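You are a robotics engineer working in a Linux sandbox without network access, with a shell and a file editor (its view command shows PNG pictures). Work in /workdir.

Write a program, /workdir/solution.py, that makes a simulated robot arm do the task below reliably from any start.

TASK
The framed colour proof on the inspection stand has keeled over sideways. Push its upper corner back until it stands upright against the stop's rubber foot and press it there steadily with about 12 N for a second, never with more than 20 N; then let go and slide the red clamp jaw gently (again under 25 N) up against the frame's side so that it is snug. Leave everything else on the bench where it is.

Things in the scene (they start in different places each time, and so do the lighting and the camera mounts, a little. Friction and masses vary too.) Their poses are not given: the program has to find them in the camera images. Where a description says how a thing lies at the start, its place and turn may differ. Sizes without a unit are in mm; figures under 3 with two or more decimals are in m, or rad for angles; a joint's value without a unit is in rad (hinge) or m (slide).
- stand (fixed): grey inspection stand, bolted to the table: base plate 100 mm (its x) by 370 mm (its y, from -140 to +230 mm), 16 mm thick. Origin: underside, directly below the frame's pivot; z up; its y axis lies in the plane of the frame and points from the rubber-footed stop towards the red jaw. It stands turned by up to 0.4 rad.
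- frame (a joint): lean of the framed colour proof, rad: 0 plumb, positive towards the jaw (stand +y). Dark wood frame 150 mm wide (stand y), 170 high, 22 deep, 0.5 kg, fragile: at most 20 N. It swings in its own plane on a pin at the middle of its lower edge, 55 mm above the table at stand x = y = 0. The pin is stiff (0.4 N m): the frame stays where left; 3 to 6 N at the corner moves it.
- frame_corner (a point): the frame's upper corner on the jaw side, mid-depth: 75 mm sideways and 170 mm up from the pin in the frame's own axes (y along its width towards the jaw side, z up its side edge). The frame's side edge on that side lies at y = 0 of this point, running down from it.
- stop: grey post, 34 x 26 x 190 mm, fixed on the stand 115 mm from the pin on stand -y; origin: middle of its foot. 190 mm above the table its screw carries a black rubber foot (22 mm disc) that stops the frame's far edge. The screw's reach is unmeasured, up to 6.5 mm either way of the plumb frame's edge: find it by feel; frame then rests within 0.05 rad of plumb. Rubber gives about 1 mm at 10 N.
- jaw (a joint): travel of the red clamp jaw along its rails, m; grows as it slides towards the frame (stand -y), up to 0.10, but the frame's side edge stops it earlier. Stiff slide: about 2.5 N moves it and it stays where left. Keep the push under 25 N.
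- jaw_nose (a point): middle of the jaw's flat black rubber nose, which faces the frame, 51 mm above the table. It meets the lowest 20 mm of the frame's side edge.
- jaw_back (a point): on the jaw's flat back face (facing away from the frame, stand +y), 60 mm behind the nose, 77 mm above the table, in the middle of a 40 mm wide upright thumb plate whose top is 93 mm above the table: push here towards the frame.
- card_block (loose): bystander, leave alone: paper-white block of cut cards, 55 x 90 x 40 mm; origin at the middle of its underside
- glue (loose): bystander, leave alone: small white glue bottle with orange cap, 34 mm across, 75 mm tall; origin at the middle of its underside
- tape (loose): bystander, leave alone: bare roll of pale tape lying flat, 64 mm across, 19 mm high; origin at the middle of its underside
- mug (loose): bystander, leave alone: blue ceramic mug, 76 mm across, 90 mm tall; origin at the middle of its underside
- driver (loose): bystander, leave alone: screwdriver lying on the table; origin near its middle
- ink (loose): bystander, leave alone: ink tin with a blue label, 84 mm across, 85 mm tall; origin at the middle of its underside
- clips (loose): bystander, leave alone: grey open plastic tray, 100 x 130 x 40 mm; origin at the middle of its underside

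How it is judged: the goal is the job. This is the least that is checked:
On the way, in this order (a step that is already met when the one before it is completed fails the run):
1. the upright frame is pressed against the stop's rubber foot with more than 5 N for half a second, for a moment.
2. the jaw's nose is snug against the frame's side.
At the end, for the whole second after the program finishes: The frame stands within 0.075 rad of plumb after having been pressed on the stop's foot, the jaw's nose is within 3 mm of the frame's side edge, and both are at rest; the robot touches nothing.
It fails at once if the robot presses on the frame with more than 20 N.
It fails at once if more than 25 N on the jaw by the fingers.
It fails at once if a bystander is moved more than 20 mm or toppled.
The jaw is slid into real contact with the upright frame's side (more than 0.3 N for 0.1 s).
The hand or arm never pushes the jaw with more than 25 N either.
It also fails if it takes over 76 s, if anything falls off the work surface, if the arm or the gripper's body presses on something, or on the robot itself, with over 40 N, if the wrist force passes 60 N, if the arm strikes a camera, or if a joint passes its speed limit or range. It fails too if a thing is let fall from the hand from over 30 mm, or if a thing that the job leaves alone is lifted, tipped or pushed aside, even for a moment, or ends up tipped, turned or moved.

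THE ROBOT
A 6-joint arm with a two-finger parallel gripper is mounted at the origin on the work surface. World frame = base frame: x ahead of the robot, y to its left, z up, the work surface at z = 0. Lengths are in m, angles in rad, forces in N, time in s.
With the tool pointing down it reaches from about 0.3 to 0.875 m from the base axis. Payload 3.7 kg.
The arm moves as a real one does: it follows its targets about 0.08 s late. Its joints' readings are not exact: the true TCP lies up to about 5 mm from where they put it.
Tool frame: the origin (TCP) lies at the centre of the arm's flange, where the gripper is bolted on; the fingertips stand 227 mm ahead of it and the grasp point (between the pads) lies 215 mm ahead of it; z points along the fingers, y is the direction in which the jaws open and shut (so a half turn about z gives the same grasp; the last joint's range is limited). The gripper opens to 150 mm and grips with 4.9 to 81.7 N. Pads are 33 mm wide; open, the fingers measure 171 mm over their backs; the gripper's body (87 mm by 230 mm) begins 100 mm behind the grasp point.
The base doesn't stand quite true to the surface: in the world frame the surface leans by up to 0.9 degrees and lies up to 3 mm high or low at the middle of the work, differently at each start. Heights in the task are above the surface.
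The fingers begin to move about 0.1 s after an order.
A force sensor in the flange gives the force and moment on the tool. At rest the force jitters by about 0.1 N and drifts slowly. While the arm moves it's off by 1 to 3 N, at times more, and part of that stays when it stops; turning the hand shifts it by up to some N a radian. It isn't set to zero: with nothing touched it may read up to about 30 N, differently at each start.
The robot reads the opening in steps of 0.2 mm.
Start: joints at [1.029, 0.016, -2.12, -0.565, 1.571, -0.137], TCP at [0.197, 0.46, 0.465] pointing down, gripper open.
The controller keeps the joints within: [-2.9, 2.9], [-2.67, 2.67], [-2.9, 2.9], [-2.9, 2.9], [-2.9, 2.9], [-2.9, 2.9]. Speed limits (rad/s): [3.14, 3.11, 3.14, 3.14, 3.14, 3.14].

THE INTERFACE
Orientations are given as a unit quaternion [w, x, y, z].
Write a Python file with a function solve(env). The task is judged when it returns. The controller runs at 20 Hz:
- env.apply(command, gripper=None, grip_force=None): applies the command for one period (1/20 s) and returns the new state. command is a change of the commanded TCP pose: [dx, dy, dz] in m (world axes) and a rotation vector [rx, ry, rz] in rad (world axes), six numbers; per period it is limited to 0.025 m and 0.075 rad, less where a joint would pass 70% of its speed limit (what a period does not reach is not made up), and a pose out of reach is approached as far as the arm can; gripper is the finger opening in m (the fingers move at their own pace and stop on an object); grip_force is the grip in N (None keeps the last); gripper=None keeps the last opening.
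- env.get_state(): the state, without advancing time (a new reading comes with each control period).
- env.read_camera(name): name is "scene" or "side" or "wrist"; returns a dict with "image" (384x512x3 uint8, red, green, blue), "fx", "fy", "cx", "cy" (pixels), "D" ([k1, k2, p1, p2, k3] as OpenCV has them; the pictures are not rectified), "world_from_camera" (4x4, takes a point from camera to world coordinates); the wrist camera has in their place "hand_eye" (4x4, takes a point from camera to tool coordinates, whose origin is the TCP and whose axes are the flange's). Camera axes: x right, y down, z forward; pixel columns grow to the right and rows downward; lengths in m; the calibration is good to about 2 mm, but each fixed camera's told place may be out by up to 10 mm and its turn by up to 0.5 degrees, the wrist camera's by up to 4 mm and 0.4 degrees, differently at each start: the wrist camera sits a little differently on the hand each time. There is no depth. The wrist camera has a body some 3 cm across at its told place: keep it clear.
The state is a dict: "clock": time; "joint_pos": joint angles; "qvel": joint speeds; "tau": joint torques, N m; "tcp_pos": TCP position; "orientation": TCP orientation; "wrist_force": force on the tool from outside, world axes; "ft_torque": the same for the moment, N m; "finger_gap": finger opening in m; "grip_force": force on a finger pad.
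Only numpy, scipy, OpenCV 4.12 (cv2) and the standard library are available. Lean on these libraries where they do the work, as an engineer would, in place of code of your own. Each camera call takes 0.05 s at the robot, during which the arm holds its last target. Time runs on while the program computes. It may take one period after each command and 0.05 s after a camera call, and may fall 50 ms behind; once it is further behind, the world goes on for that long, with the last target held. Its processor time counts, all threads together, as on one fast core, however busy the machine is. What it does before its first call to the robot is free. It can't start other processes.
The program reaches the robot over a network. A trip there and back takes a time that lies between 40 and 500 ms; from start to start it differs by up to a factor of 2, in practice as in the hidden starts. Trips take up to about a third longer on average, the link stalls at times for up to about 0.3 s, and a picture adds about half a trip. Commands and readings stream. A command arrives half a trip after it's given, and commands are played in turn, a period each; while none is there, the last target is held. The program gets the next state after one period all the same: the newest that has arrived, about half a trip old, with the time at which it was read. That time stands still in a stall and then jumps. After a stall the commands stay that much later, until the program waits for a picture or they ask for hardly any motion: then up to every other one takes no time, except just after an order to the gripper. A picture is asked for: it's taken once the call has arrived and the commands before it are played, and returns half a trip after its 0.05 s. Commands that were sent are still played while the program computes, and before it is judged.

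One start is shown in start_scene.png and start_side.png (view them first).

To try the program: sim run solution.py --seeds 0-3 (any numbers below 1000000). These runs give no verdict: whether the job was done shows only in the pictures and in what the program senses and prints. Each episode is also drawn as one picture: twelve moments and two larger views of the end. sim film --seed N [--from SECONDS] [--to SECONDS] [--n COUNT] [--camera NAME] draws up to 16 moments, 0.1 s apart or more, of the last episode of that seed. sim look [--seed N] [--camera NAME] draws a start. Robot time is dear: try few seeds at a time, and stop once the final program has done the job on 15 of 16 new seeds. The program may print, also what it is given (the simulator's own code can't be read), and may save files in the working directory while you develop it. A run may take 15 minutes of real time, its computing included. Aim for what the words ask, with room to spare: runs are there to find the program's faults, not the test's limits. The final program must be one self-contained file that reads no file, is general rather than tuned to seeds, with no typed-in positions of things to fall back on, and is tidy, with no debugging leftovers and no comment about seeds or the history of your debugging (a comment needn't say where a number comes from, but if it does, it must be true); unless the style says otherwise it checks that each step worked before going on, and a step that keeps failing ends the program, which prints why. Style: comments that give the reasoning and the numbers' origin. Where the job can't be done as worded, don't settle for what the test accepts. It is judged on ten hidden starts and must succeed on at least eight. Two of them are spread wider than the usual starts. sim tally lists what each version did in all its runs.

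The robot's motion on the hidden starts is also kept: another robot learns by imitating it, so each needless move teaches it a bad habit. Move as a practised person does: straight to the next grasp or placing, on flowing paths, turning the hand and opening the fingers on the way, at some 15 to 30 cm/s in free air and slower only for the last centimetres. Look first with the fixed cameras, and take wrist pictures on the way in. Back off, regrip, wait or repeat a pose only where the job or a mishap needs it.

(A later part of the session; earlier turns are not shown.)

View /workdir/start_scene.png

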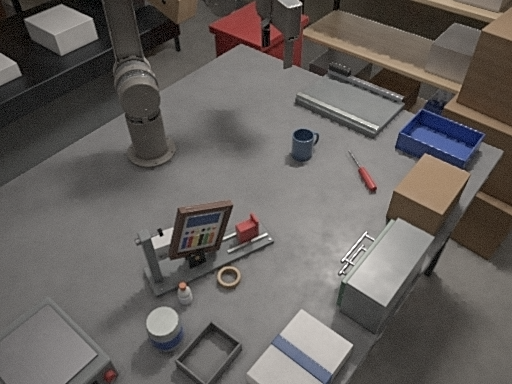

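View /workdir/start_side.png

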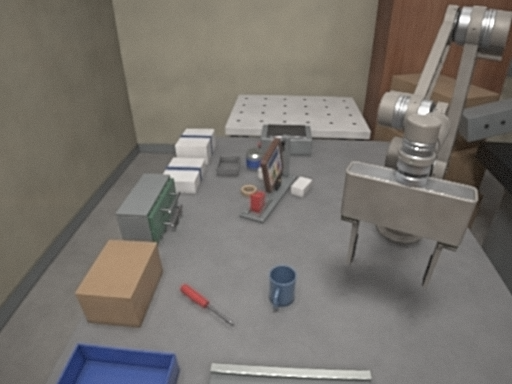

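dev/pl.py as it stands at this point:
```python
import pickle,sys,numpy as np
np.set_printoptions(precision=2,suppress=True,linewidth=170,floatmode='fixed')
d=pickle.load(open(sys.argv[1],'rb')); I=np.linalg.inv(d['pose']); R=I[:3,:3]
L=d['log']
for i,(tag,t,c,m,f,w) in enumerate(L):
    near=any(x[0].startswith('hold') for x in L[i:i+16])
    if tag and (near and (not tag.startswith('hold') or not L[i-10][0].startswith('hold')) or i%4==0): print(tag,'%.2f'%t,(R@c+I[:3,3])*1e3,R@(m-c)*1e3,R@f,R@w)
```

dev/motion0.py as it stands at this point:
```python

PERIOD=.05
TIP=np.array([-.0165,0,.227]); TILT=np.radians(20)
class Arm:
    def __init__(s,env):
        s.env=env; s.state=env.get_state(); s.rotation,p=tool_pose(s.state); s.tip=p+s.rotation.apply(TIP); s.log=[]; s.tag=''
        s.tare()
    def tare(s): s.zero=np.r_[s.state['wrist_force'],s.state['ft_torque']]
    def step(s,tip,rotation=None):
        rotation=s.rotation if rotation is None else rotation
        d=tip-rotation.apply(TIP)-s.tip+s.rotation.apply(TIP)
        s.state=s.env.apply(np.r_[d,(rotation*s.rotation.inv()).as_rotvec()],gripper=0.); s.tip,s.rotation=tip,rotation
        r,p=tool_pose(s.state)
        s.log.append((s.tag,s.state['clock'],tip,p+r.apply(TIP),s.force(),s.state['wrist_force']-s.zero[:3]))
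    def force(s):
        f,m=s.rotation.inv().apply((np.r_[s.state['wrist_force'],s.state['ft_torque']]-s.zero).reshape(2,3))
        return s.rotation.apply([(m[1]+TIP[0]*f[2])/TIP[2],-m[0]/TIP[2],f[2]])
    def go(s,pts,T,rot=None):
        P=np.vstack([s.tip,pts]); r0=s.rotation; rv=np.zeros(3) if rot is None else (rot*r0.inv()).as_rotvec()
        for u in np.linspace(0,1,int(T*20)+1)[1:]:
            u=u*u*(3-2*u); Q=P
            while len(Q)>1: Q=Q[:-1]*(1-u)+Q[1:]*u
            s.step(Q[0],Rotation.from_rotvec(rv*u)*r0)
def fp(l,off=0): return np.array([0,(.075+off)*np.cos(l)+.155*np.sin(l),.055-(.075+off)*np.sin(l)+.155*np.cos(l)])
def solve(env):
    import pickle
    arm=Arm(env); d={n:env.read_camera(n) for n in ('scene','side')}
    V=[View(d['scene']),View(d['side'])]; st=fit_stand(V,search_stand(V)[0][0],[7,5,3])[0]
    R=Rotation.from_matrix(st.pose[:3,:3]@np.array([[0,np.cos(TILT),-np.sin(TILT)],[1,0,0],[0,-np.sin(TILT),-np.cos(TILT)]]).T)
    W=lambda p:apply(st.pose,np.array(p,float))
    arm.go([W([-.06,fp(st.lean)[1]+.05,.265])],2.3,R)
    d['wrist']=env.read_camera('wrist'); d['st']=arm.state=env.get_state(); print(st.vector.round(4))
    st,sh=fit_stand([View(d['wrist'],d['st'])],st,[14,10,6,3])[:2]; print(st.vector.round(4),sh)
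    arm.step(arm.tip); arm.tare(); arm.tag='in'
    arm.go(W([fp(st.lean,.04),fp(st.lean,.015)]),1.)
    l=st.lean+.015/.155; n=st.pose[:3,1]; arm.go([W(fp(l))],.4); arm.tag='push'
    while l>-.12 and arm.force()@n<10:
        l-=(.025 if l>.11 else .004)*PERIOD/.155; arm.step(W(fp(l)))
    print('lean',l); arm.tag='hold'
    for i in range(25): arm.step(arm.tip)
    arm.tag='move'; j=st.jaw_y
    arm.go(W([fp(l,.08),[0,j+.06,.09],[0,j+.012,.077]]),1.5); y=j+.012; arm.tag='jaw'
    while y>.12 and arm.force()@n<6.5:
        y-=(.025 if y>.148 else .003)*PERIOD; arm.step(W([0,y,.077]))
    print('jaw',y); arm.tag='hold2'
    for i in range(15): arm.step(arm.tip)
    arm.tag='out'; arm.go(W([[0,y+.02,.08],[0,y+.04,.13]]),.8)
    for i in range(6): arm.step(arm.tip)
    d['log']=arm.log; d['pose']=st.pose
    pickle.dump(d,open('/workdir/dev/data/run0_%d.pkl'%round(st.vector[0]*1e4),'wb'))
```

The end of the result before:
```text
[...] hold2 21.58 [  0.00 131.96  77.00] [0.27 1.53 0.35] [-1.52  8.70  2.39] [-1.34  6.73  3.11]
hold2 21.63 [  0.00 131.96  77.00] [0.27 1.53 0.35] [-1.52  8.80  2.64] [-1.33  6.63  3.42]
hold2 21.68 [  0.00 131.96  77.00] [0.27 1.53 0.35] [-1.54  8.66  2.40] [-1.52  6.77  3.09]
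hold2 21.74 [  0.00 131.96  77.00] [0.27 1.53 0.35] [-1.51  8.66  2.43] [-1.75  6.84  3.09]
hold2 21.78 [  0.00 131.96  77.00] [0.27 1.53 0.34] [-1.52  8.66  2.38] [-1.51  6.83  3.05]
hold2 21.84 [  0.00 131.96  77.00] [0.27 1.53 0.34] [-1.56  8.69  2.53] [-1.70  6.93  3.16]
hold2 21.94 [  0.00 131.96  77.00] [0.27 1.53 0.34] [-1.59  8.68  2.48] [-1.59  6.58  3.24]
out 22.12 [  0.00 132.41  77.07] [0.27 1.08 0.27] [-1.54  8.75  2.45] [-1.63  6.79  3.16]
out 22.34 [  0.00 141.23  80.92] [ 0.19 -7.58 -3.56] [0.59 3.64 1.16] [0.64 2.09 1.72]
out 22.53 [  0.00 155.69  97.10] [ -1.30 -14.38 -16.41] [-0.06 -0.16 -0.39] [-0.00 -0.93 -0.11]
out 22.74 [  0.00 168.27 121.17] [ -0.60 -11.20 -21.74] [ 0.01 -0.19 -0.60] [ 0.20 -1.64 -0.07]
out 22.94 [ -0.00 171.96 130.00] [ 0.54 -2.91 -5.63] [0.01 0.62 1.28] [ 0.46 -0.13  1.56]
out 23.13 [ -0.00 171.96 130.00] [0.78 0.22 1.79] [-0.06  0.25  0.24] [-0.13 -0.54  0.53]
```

```bash
cd /workdir; python3 dev/pl.py $(ls dev/data/run0* | tail -1) | awk '!/^jaw 1[45]/' 
```

View /workdir/pics/film_16_0.png

```text
in 3.02 [-62.74 178.79 257.05] [-3.59  1.18  6.35] [0.06 0.09 0.14] [-0.13  0.12  0.13]
in 3.23 [-40.81 172.28 222.86] [-18.75   7.72  32.97] [-0.18  0.88  2.12] [-0.42 -0.32  2.56]
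in 3.42 [-16.60 161.52 186.47] [-21.82  10.72  33.25] [ 0.16  0.04 -0.28] [-0.58 -0.39 -0.13]
in 3.62 [ -3.10 149.66 168.44] [-12.92  11.39  16.00] [ 0.33 -0.62 -1.47] [ 0.24 -0.62 -1.47]
in 3.82 [ -0.05 141.21 166.62] [-3.25  7.83  0.79] [ 0.26  0.08 -0.24] [ 1.17  0.14 -0.25]
in 4.03 [  0.00 139.40 165.89] [-0.17  1.86  0.76] [0.12 0.21 0.30] [-0.62  0.67  0.13]
in 4.22 [  0.00 137.18 160.87] [0.34 3.05 6.11] [0.04 0.29 0.44] [0.27 0.65 0.31]
push 4.42 [  0.00 134.97 161.92] [-0.09  2.65 -0.33] [ 0.07 -0.10 -0.33] [-0.34  0.19 -0.44]
push 4.62 [  0.00 131.45 166.22] [ 0.32  3.86 -4.32] [ 0.08  0.07 -0.04] [-0.08 -0.11  0.03]
push 4.83 [  0.00 127.80 170.40] [ 0.35  3.86 -3.24] [ 0.12 -0.10 -0.39] [-0.09  0.21 -0.51]
push 5.03 [  0.00 124.01 174.47] [ 0.19  3.98 -3.12] [ 0.07 -0.16 -0.36] [-0.29  0.17 -0.48]
push 5.22 [  0.00 120.09 178.40] [-0.01  4.51 -3.57] [ 1.94  2.05 -2.46] [ 2.01  1.34 -2.20]
push 5.42 [  0.00 116.05 182.21] [-0.07  4.31 -3.20] [ 1.60  1.87 -3.12] [ 1.34  1.70 -3.06]
push 5.62 [  0.00 111.88 185.89] [-0.11  4.37 -3.04] [ 0.87  1.86 -3.16] [ 0.39  2.09 -3.24]
push 5.83 [  0.00 107.60 189.43] [-0.13  4.46 -2.92] [ 0.16  1.82 -3.21] [ 0.12  1.98 -3.26]
push 6.03 [  0.00 103.21 192.83] [-0.13  4.58 -2.77] [-0.45  2.12 -2.66] [-0.66  2.48 -2.80]
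push 6.22 [  0.00  98.71 196.09] [-0.09  4.70 -2.59] [-0.79  1.88 -3.21] [-0.62  1.51 -3.07]
push 6.42 [  0.00  94.11 199.20] [-0.04  4.99 -2.54] [-1.30  2.07 -2.63] [-1.58  2.17 -2.67]
push 6.62 [  0.00  90.41 201.55] [ 0.01  3.88 -1.62] [-1.59  2.41 -2.05] [-2.04  2.28 -2.01]
push 6.83 [  0.00  89.65 202.01] [0.22 1.09 0.39] [-1.49  2.17 -1.95] [-1.69  2.31 -2.00]
push 7.03 [  0.00  88.89 202.47] [0.21 1.38 0.17] [-1.39  2.37 -1.70] [-1.72  2.71 -1.83]
push 7.22 [  0.00  88.13 202.93] [0.19 1.32 0.19] [-1.14  2.86 -0.98] [-1.54  3.20 -1.11]
push 7.42 [  0.00  87.36 203.38] [0.18 1.28 0.19] [-0.90  2.67 -1.19] [-1.14  2.98 -1.30]
push 7.62 [  0.00  86.60 203.83] [0.17 1.29 0.17] [-0.74  3.06 -0.63] [-0.54  3.48 -0.78]
push 7.82 [  0.00  85.83 204.28] [0.16 1.29 0.16] [-0.54  3.14 -0.48] [-0.34  3.88 -0.75]
push 8.03 [  0.00  85.05 204.72] [0.14 1.25 0.16] [-0.46  3.23 -0.28] [-0.18  3.52 -0.39]
push 8.22 [  0.00  84.28 205.16] [0.13 1.28 0.14] [-0.44  3.45  0.13] [-0.37  3.59  0.08]
push 8.43 [  0.00  83.50 205.59] [0.12 1.24 0.15] [-0.43  3.31  0.31] [-0.39  3.27  0.32]
push 8.62 [  0.00  82.73 206.02] [0.12 1.24 0.14] [-0.35  3.31  0.07] [-0.19  3.11  0.15]
push 8.82 [  0.00  81.95 206.44] [0.11 1.24 0.13] [-0.28  3.31  0.23] [-0.41  3.47  0.17]
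push 8.88 [  0.00  81.75 206.55] [0.11 1.24 0.13] [-0.43  3.30  0.12] [-0.36  3.34  0.10]
push 8.93 [  0.00  81.55 206.65] [0.11 1.23 0.13] [-0.29  3.50  0.62] [-0.38  3.38  0.67]
push 8.97 [  0.00  81.36 206.76] [0.10 1.23 0.13] [-0.33  3.30  0.39] [-0.17  2.90  0.54]
push 9.02 [  0.00  81.16 206.86] [0.10 1.26 0.11] [-0.43  3.31  0.52] [-0.52  3.14  0.58]
push 9.07 [  0.00  80.97 206.97] [0.10 1.23 0.13] [-0.35  3.27  0.38] [-0.51  2.84  0.54]
push 9.12 [  0.00  80.77 207.07] [0.10 1.23 0.13] [-0.35  3.42  0.59] [-0.62  3.08  0.71]
push 9.18 [  0.00  80.57 207.18] [0.10 1.23 0.12] [-0.36  3.39  0.57] [-0.55  3.04  0.70]
push 9.22 [  0.00  80.38 207.28] [0.09 1.28 0.10] [-0.26  3.68  0.24] [-0.38  3.15  0.44]
push 9.27 [  0.00  80.18 207.38] [0.07 1.36 0.08] [ 0.16  5.20 -0.31] [ 0.21  4.71 -0.14]
push 9.32 [  0.00  79.99 207.49] [0.03 1.47 0.05] [ 1.23  6.37 -1.44] [ 1.00  5.86 -1.25]
push 9.37 [  0.00  79.79 207.59] [ 0.00  1.62 -0.02] [ 2.14  6.97 -2.28] [ 2.13  6.53 -2.12]
push 9.43 [  0.00  79.59 207.69] [-0.03  1.76 -0.07] [ 3.23  7.97 -3.17] [ 2.77  7.31 -2.93]
push 9.45 [  0.00  79.39 207.80] [-0.05  1.94 -0.15] [ 3.76  8.37 -3.73] [ 3.22  7.74 -3.50]
push 9.53 [  0.00  79.20 207.90] [-0.09  2.06 -0.19] [ 5.18  9.78 -5.17] [ 4.86  8.99 -4.88]
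push 9.57 [  0.00  79.00 208.00] [-0.12  2.23 -0.26] [ 6.02 10.64 -5.72] [ 5.48  9.59 -5.34]
hold 9.62 [  0.00  79.00 208.00] [-0.14  2.20 -0.23] [ 6.67 11.15 -6.41] [ 6.14 10.06 -6.01]
hold 9.67 [  0.00  79.00 208.00] [-0.16  2.17 -0.21] [ 7.43 11.81 -7.04] [ 6.48 10.36 -6.52]
hold 9.72 [  0.00  79.00 208.00] [-0.19  2.13 -0.17] [ 8.44 12.79 -8.12] [ 7.59 11.43 -7.63]
hold 9.78 [  0.00  79.00 208.00] [-0.23  2.10 -0.13] [ 9.02 13.59 -8.51] [ 8.19 11.92 -7.91]
hold 9.82 [  0.00  79.00 208.00] [-0.25  2.09 -0.12] [ 9.56 13.74 -9.05] [ 8.83 12.18 -8.49]
hold 9.88 [  0.00  79.00 208.00] [-0.25  2.09 -0.12] [ 9.52 13.74 -8.88] [ 8.67 12.37 -8.39]
hold 9.93 [  0.00  79.00 208.00] [-0.25  2.09 -0.12] [ 9.41 13.79 -8.92] [ 8.98 12.35 -8.40]
hold 9.97 [  0.00  79.00 208.00] [-0.25  2.09 -0.12] [ 9.51 13.85 -8.85] [ 8.63 12.23 -8.27]
hold 10.03 [  0.00  79.00 208.00] [-0.25  2.09 -0.12] [ 9.42 13.66 -9.09] [ 8.71 12.26 -8.59]
hold 10.07 [  0.00  79.00 208.00] [-0.25  2.09 -0.12] [ 9.51 13.94 -8.72] [ 8.52 12.10 -8.06]
hold 10.22 [  0.00  79.00 208.00] [-0.25  2.09 -0.12] [ 9.46 13.85 -8.68] [ 8.63 12.36 -8.15]
hold 10.42 [  0.00  79.00 208.00] [-0.25  2.09 -0.12] [ 9.45 13.89 -8.72] [ 8.63 12.14 -8.09]
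hold 10.62 [  0.00  79.00 208.00] [-0.25  2.09 -0.12] [ 9.49 13.88 -8.75] [ 8.59 12.23 -8.16]
hold 10.82 [  0.00  79.00 208.00] [-0.25  2.09 -0.12] [ 9.46 13.81 -8.91] [ 8.66 12.31 -8.37]
move 11.03 [ -0.00  90.72 206.92] [-0.24 -9.62  0.97] [ 9.16 13.19 -9.03] [ 8.38 11.60 -8.45]
move 11.21 [  0.00 121.30 197.57] [  0.32 -32.60  10.55] [ 0.10 -0.53 -0.19] [-0.50 -0.58 -0.17]
move 11.43 [  0.00 161.04 172.94] [  0.77 -36.54  24.50] [ 0.19 -0.63 -1.13] [ 0.74 -1.28 -0.89]
move 11.62 [  0.00 196.06 137.34] [ -0.07 -31.73  33.68] [0.05 0.34 0.83] [-0.38 -0.61  1.17]
move 11.82 [  0.00 214.00 104.09] [ -0.49 -16.66  31.92] [0.11 0.43 0.14] [-0.36 -0.11  0.33]
move 12.02 [  0.00 212.73  84.15] [-0.79  1.96 18.22] [ 0.07 -0.21 -1.05] [ 0.11 -0.60 -0.91]
move 12.22 [  0.00 203.87  77.55] [-0.73  9.71  6.37] [0.06 0.27 0.09] [-0.29  0.39  0.04]
jaw 12.41 [  0.00 199.60  77.00] [-0.54  4.62  0.16] [ 0.09 -0.30 -0.51] [-0.77 -0.05 -0.60]
jaw 12.61 [  0.00 194.60  77.00] [0.31 5.72 0.65] [0.16 0.37 0.44] [0.18 0.95 0.23]
jaw 12.82 [  0.00 189.60  77.00] [0.10 5.16 0.60] [0.19 0.26 0.29] [0.47 0.83 0.09]
jaw 13.03 [  0.00 184.60  77.00] [0.02 5.69 0.61] [ 1.15  2.91 -0.99] [ 1.46  2.39 -0.80]
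jaw 13.22 [  0.00 179.60  77.00] [0.03 5.41 0.55] [ 0.70  2.81 -0.59] [ 0.55  2.42 -0.45]
jaw 13.42 [  0.00 174.60  77.00] [0.02 5.43 0.50] [ 0.11  3.08 -0.19] [-0.65  3.10 -0.20]
jaw 13.62 [  0.00 169.60  77.00] [0.00 5.14 0.45] [ 0.18  2.73 -0.87] [ 0.13  2.41 -0.75]
jaw 13.82 [  0.00 164.60  77.00] [-0.01  5.10  0.42] [-0.06  2.94 -0.60] [-0.24  2.90 -0.59]
jaw 16.02 [  0.00 142.60  77.00] [0.06 1.06 0.47] [-1.73  3.04 -2.16] [-1.44  2.92 -2.12]
jaw 16.23 [  0.00 142.00  77.00] [0.06 1.06 0.47] [-1.70  2.92 -2.21] [-1.67  3.15 -2.30]
jaw 16.40 [  0.00 141.40  77.00] [0.06 1.13 0.47] [-1.87  2.92 -2.21] [-2.23  2.68 -2.12]
jaw 16.62 [  0.00 140.80  77.00] [0.06 1.17 0.47] [-1.77  2.94 -2.13] [-1.84  3.19 -2.22]
jaw 16.82 [  0.00 140.20  77.00] [0.07 1.21 0.48] [-1.85  2.95 -2.24] [-1.69  3.19 -2.32]
jaw 17.02 [  0.00 139.60  77.00] [0.07 1.20 0.47] [-1.77  2.90 -2.17] [-1.65  2.78 -2.12]
jaw 17.22 [  0.00 139.00  77.00] [0.06 1.23 0.47] [-1.79  2.94 -2.23] [-1.63  2.98 -2.25]
jaw 17.43 [  0.00 138.40  77.00] [0.06 1.20 0.47] [-1.66  2.79 -2.44] [-1.57  2.53 -2.35]
jaw 17.62 [  0.00 137.80  77.00] [0.06 1.20 0.47] [-1.80  2.45 -3.06] [-1.74  2.23 -2.98]
jaw 17.82 [  0.00 137.20  77.00] [0.07 1.22 0.47] [-1.72  2.68 -2.54] [-2.16  2.40 -2.45]
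jaw 17.98 [  0.00 136.75  77.00] [0.10 1.22 0.51] [-1.67  2.84 -2.32] [-2.01  2.76 -2.30]
jaw 18.02 [  0.00 136.60  77.00] [0.10 1.23 0.50] [-1.64  2.75 -2.57] [-1.97  2.68 -2.54]
jaw 18.07 [  0.00 136.45  77.00] [0.10 1.20 0.50] [-1.82  2.96 -2.07] [-1.57  3.00 -2.08]
jaw 18.12 [  0.00 136.30  77.00] [0.10 1.21 0.50] [-1.73  2.93 -2.13] [-1.65  3.00 -2.16]
jaw 18.18 [  0.00 136.15  77.00] [0.09 1.21 0.50] [-1.74  2.81 -2.39] [-1.39  3.05 -2.47]
jaw 18.23 [  0.00 136.00  77.00] [0.09 1.21 0.50] [-1.59  2.70 -2.40] [-1.59  2.46 -2.31]
jaw 18.26 [  0.00 135.85  77.00] [0.09 1.26 0.49] [-1.74  2.81 -2.25] [-1.67  2.62 -2.18]
jaw 18.32 [  0.00 135.70  77.00] [0.09 1.21 0.49] [-1.65  2.69 -2.29] [-1.35  2.51 -2.22]
jaw 18.38 [  0.00 135.55  77.00] [0.09 1.21 0.49] [-1.69  2.83 -2.18] [-1.62  2.65 -2.11]
jaw 18.38 [  0.00 135.40  77.00] [0.09 1.36 0.49] [-1.69  2.83 -2.18] [-1.62  2.65 -2.11]
jaw 18.38 [  0.00 135.25  77.00] [0.09 1.51 0.49] [-1.69  2.83 -2.18] [-1.62  2.65 -2.11]
jaw 18.51 [  0.00 135.10  77.00] [0.07 1.52 0.52] [-1.42  5.23 -3.03] [-1.34  4.76 -2.86]
jaw 18.57 [  0.00 134.95  77.00] [0.06 1.64 0.53] [-0.98  5.91 -3.28] [-0.96  5.38 -3.09]
jaw 18.62 [  0.00 134.80  77.00] [0.05 1.77 0.54] [-0.81  6.28 -4.08] [-0.78  5.89 -3.93]
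jaw 18.68 [  0.00 134.65  77.00] [0.04 1.90 0.55] [-0.62  6.99 -3.97] [-0.48  6.44 -3.77]
hold2 18.72 [  0.00 134.65  77.00] [0.03 1.88 0.56] [-0.56  7.42 -4.26] [-0.52  6.70 -4.00]
hold2 18.77 [  0.00 134.65  77.00] [0.02 1.87 0.57] [-0.30  7.99 -4.76] [-0.33  7.23 -4.49]
hold2 18.82 [  0.00 134.65  77.00] [0.02 1.85 0.57] [-0.08  8.40 -4.81] [-0.24  7.86 -4.62]
hold2 18.88 [  0.00 134.65  77.00] [0.01 1.83 0.58] [ 0.15  8.91 -5.32] [ 0.20  8.06 -5.01]
hold2 18.93 [  0.00 134.65  77.00] [0.00 1.83 0.59] [ 0.34  9.10 -5.42] [ 0.45  8.25 -5.11]
hold2 18.98 [  0.00 134.65  77.00] [0.00 1.83 0.59] [ 0.34  9.06 -5.59] [ 0.39  8.07 -5.23]
hold2 19.02 [  0.00 134.65  77.00] [0.00 1.83 0.59] [ 0.35  9.04 -5.64] [ 0.64  8.18 -5.32]
hold2 19.07 [  0.00 134.65  77.00] [0.00 1.83 0.59] [ 0.41  9.07 -5.54] [ 0.74  8.05 -5.16]
hold2 19.11 [  0.00 134.65  77.00] [0.00 1.83 0.59] [ 0.36  9.15 -5.40] [ 0.68  8.15 -5.04]
hold2 19.18 [  0.00 134.65  77.00] [0.00 1.83 0.59] [ 0.40  9.13 -5.45] [ 0.49  8.43 -5.19]
hold2 19.22 [  0.00 134.65  77.00] [0.00 1.83 0.59] [ 0.31  9.15 -5.50] [ 0.58  8.45 -5.25]
hold2 19.42 [  0.00 134.65  77.00] [0.00 1.83 0.59] [ 0.40  9.21 -5.33] [ 0.60  8.18 -4.96]
out 19.61 [  0.00 140.90  79.08] [ 0.00 -4.42 -1.49] [ 0.35  9.09 -5.55] [ 0.56  8.37 -5.29]
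out 19.82 [  0.00 154.65  91.75] [  1.40 -14.29 -10.29] [ 0.20 -0.55 -0.86] [-0.02 -1.01 -0.69]
out 20.02 [ -0.00 168.40 115.52] [  0.49 -13.20 -22.47] [ 0.15 -0.15 -0.63] [ 0.25  0.09 -0.72]
out 20.23 [  0.00 174.65 130.00] [  1.02  -5.34 -12.55] [ 0.11 -0.10 -0.27] [-0.72 -0.22 -0.23]
out 20.43 [  0.00 174.65 130.00] [1.32 0.91 1.48] [0.25 0.07 0.25] [ 0.67 -0.06  0.29]
```

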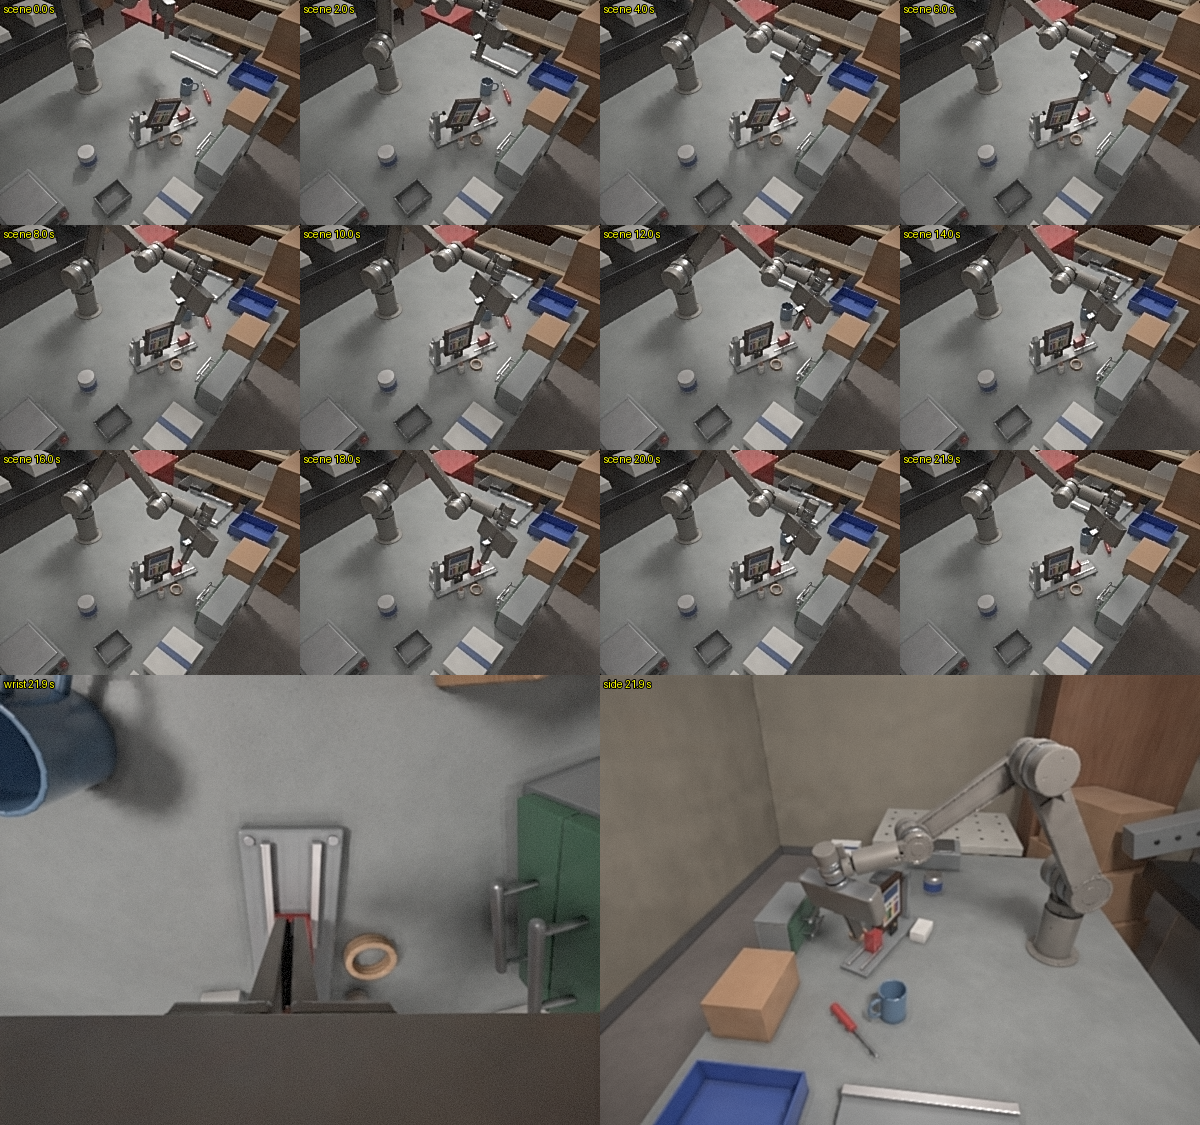

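```bash
cd /workdir; python3 - <<'E'
s=open('dev/motion0.py').read()
s=s.replace("arm.force()@n<10:","np.linalg.norm(arm.force())<7.5:").replace(".025 if l>.11 else .004",".04 if l>.1 else .005")
s=s.replace("""    for i in range(25): arm.step(arm.tip)
""","""    def probe():
        def rest():
            for i in range(8): arm.step(arm.tip)
            F=[]
            for i in range(3): arm.step(arm.tip); F.append(arm.force())
            return st.pose[:3,:3].T@np.mean(F,0)
        f=rest(); print('f',f.round(2)); K=[]
        for k,h in ((1,-.3),(2,.15*np.sign(f[2])),(0,.15*np.sign(f[0]))):
            arm.step(arm.tip+st.pose[:3,k]*h*1e-3); g=rest(); K.append(-(g-f)/h); f=g
        print(np.array(K)[[2,0,1]].T.round(1))
    probe()
""")
s=s.replace("    for i in range(15): arm.step(arm.tip)\n","    probe()\n").replace("arm.force()@n<6.5","np.linalg.norm(arm.force())<6.5").replace(".025 if y>.148 else .003",".04 if y>.143 else .005").replace("run0_","run1_")
open('dev/motion1.py','w').write(s)
E
cat dev/head.py dev/vision.py dev/motion1.py > dev/try1.py; sim run dev/try1.py --seeds 0,1,6,11
```

```text
seed 0: ran (19.38 s)
  peaks (forces smoothed over 0.04 s; joint_speed as a share of its limit): {'wrist_N': 14.59, 'joint_speed': 0.18}
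  printed:
    [ 0.5537 -0.0111 -0.3822  0.3734  0.1904 -0.0007  0.0012  0.0028]
    [ 0.5571 -0.0161 -0.3797  0.3695  0.1901  0.0011  0.0031  0.0096] [[0.77083333 0.63157895]]
    lean 0.029196812360268914
    f [ 5.17 11.49 -7.24]
    [[ 0.3  3.7 -4. ]
     [-0.6  4.2 -2.1]
     [-0.2 -1.2  6.2]]
    jaw 0.13484843897224194
    f [-0.1   8.51 -5.28]
    [[ 0.8  1.5 -2.2]
     [ 1.6  3.1 -1.2]
     [ 3.8 -1.9  1.9]]
seed 1: ran (21.49 s)
  peaks (forces smoothed over 0.04 s; joint_speed as a share of its limit): {'wrist_N': 11.68, 'joint_speed': 0.3}
  printed:
    [ 0.56   -0.0176  0.3545  0.2427  0.1791 -0.0015 -0.0026  0.0048]
    [ 5.541e-01 -1.580e-02  3.661e-01  2.461e-01  1.809e-01 -2.000e-04
     -5.300e-03  8.500e-03] [[0.86538462 0.575     ]]
    lean -0.036203823286267756
    f [-0.19  9.96 -2.33]
    [[-0.  -1.7 -0. ]
     [-0.1  4.  -0.2]
     [-0.4  2.4  0.4]]
    jaw 0.13160734425266632
    f [-1.72 10.18  4.54]
    [[ 6.2 -1.6  0.3]
     [-0.4  3.4 -0.1]
     [ 1.4  1.8 -0.5]]
seed 6: ran (21.2 s)
  peaks (forces smoothed over 0.04 s; joint_speed as a share of its limit): {'wrist_N': 11.79, 'joint_speed': 0.23}
  printed:
    [ 4.992e-01  4.000e-03 -1.021e-01  3.994e-01  1.865e-01 -2.000e-04
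     -1.000e-03  2.400e-03]
    [ 0.4989 -0.0012 -0.0955  0.4098  0.1868  0.0014 -0.0023  0.0101] [[0.6875     0.71052632]]
    lean 0.0049444956160225855
    f [0.34 5.28 4.86]
    [[ 0.1  0.8 -0.8]
     [-0.8  1.8  1.8]
     [-1.9  3.5  3.6]]
    jaw 0.13084905723180323
    f [-1.07 11.28 -3.88]
    [[ 2.4  0.5 -1.2]
     [ 1.9  2.9 -0.7]
     [ 2.9 -0.8 -1.2]]
seed 11: ran (18.07 s)
  peaks (forces smoothed over 0.04 s; joint_speed as a share of its limit): {'wrist_N': 17.39, 'joint_speed': 0.22}
  printed:
    [ 0.4    -0.1501 -0.3804  0.2087  0.2053 -0.001   0.0004  0.0052]
    [ 3.992e-01 -1.481e-01 -3.702e-01  2.134e-01  2.056e-01 -1.400e-03
      2.000e-04  4.100e-03] [[0.78431373 0.675     ]]
    lean 0.044030972462596435
    f [ 9.29 12.41 -8.12]
    [[0.2 1.9 4.4]
     [0.2 4.  1.9]
     [0.3 0.3 3.7]]
    jaw 0.1363089239465704
    f [-2.39  8.42 -1.83]
    [[ 2.8 -1.  -0.2]
     [ 2.3  3.3 -0.1]
     [ 0.8  2.1 -1. ]]
seed 0 drawn, picture: /workdir/pics/film_20_0.png
seed 1 drawn, picture: /workdir/pics/film_20_1.png
seed 6 drawn, picture: /workdir/pics/film_20_6.png
seed 11 drawn, picture: /workdir/pics/film_20_11.png
4 run
```

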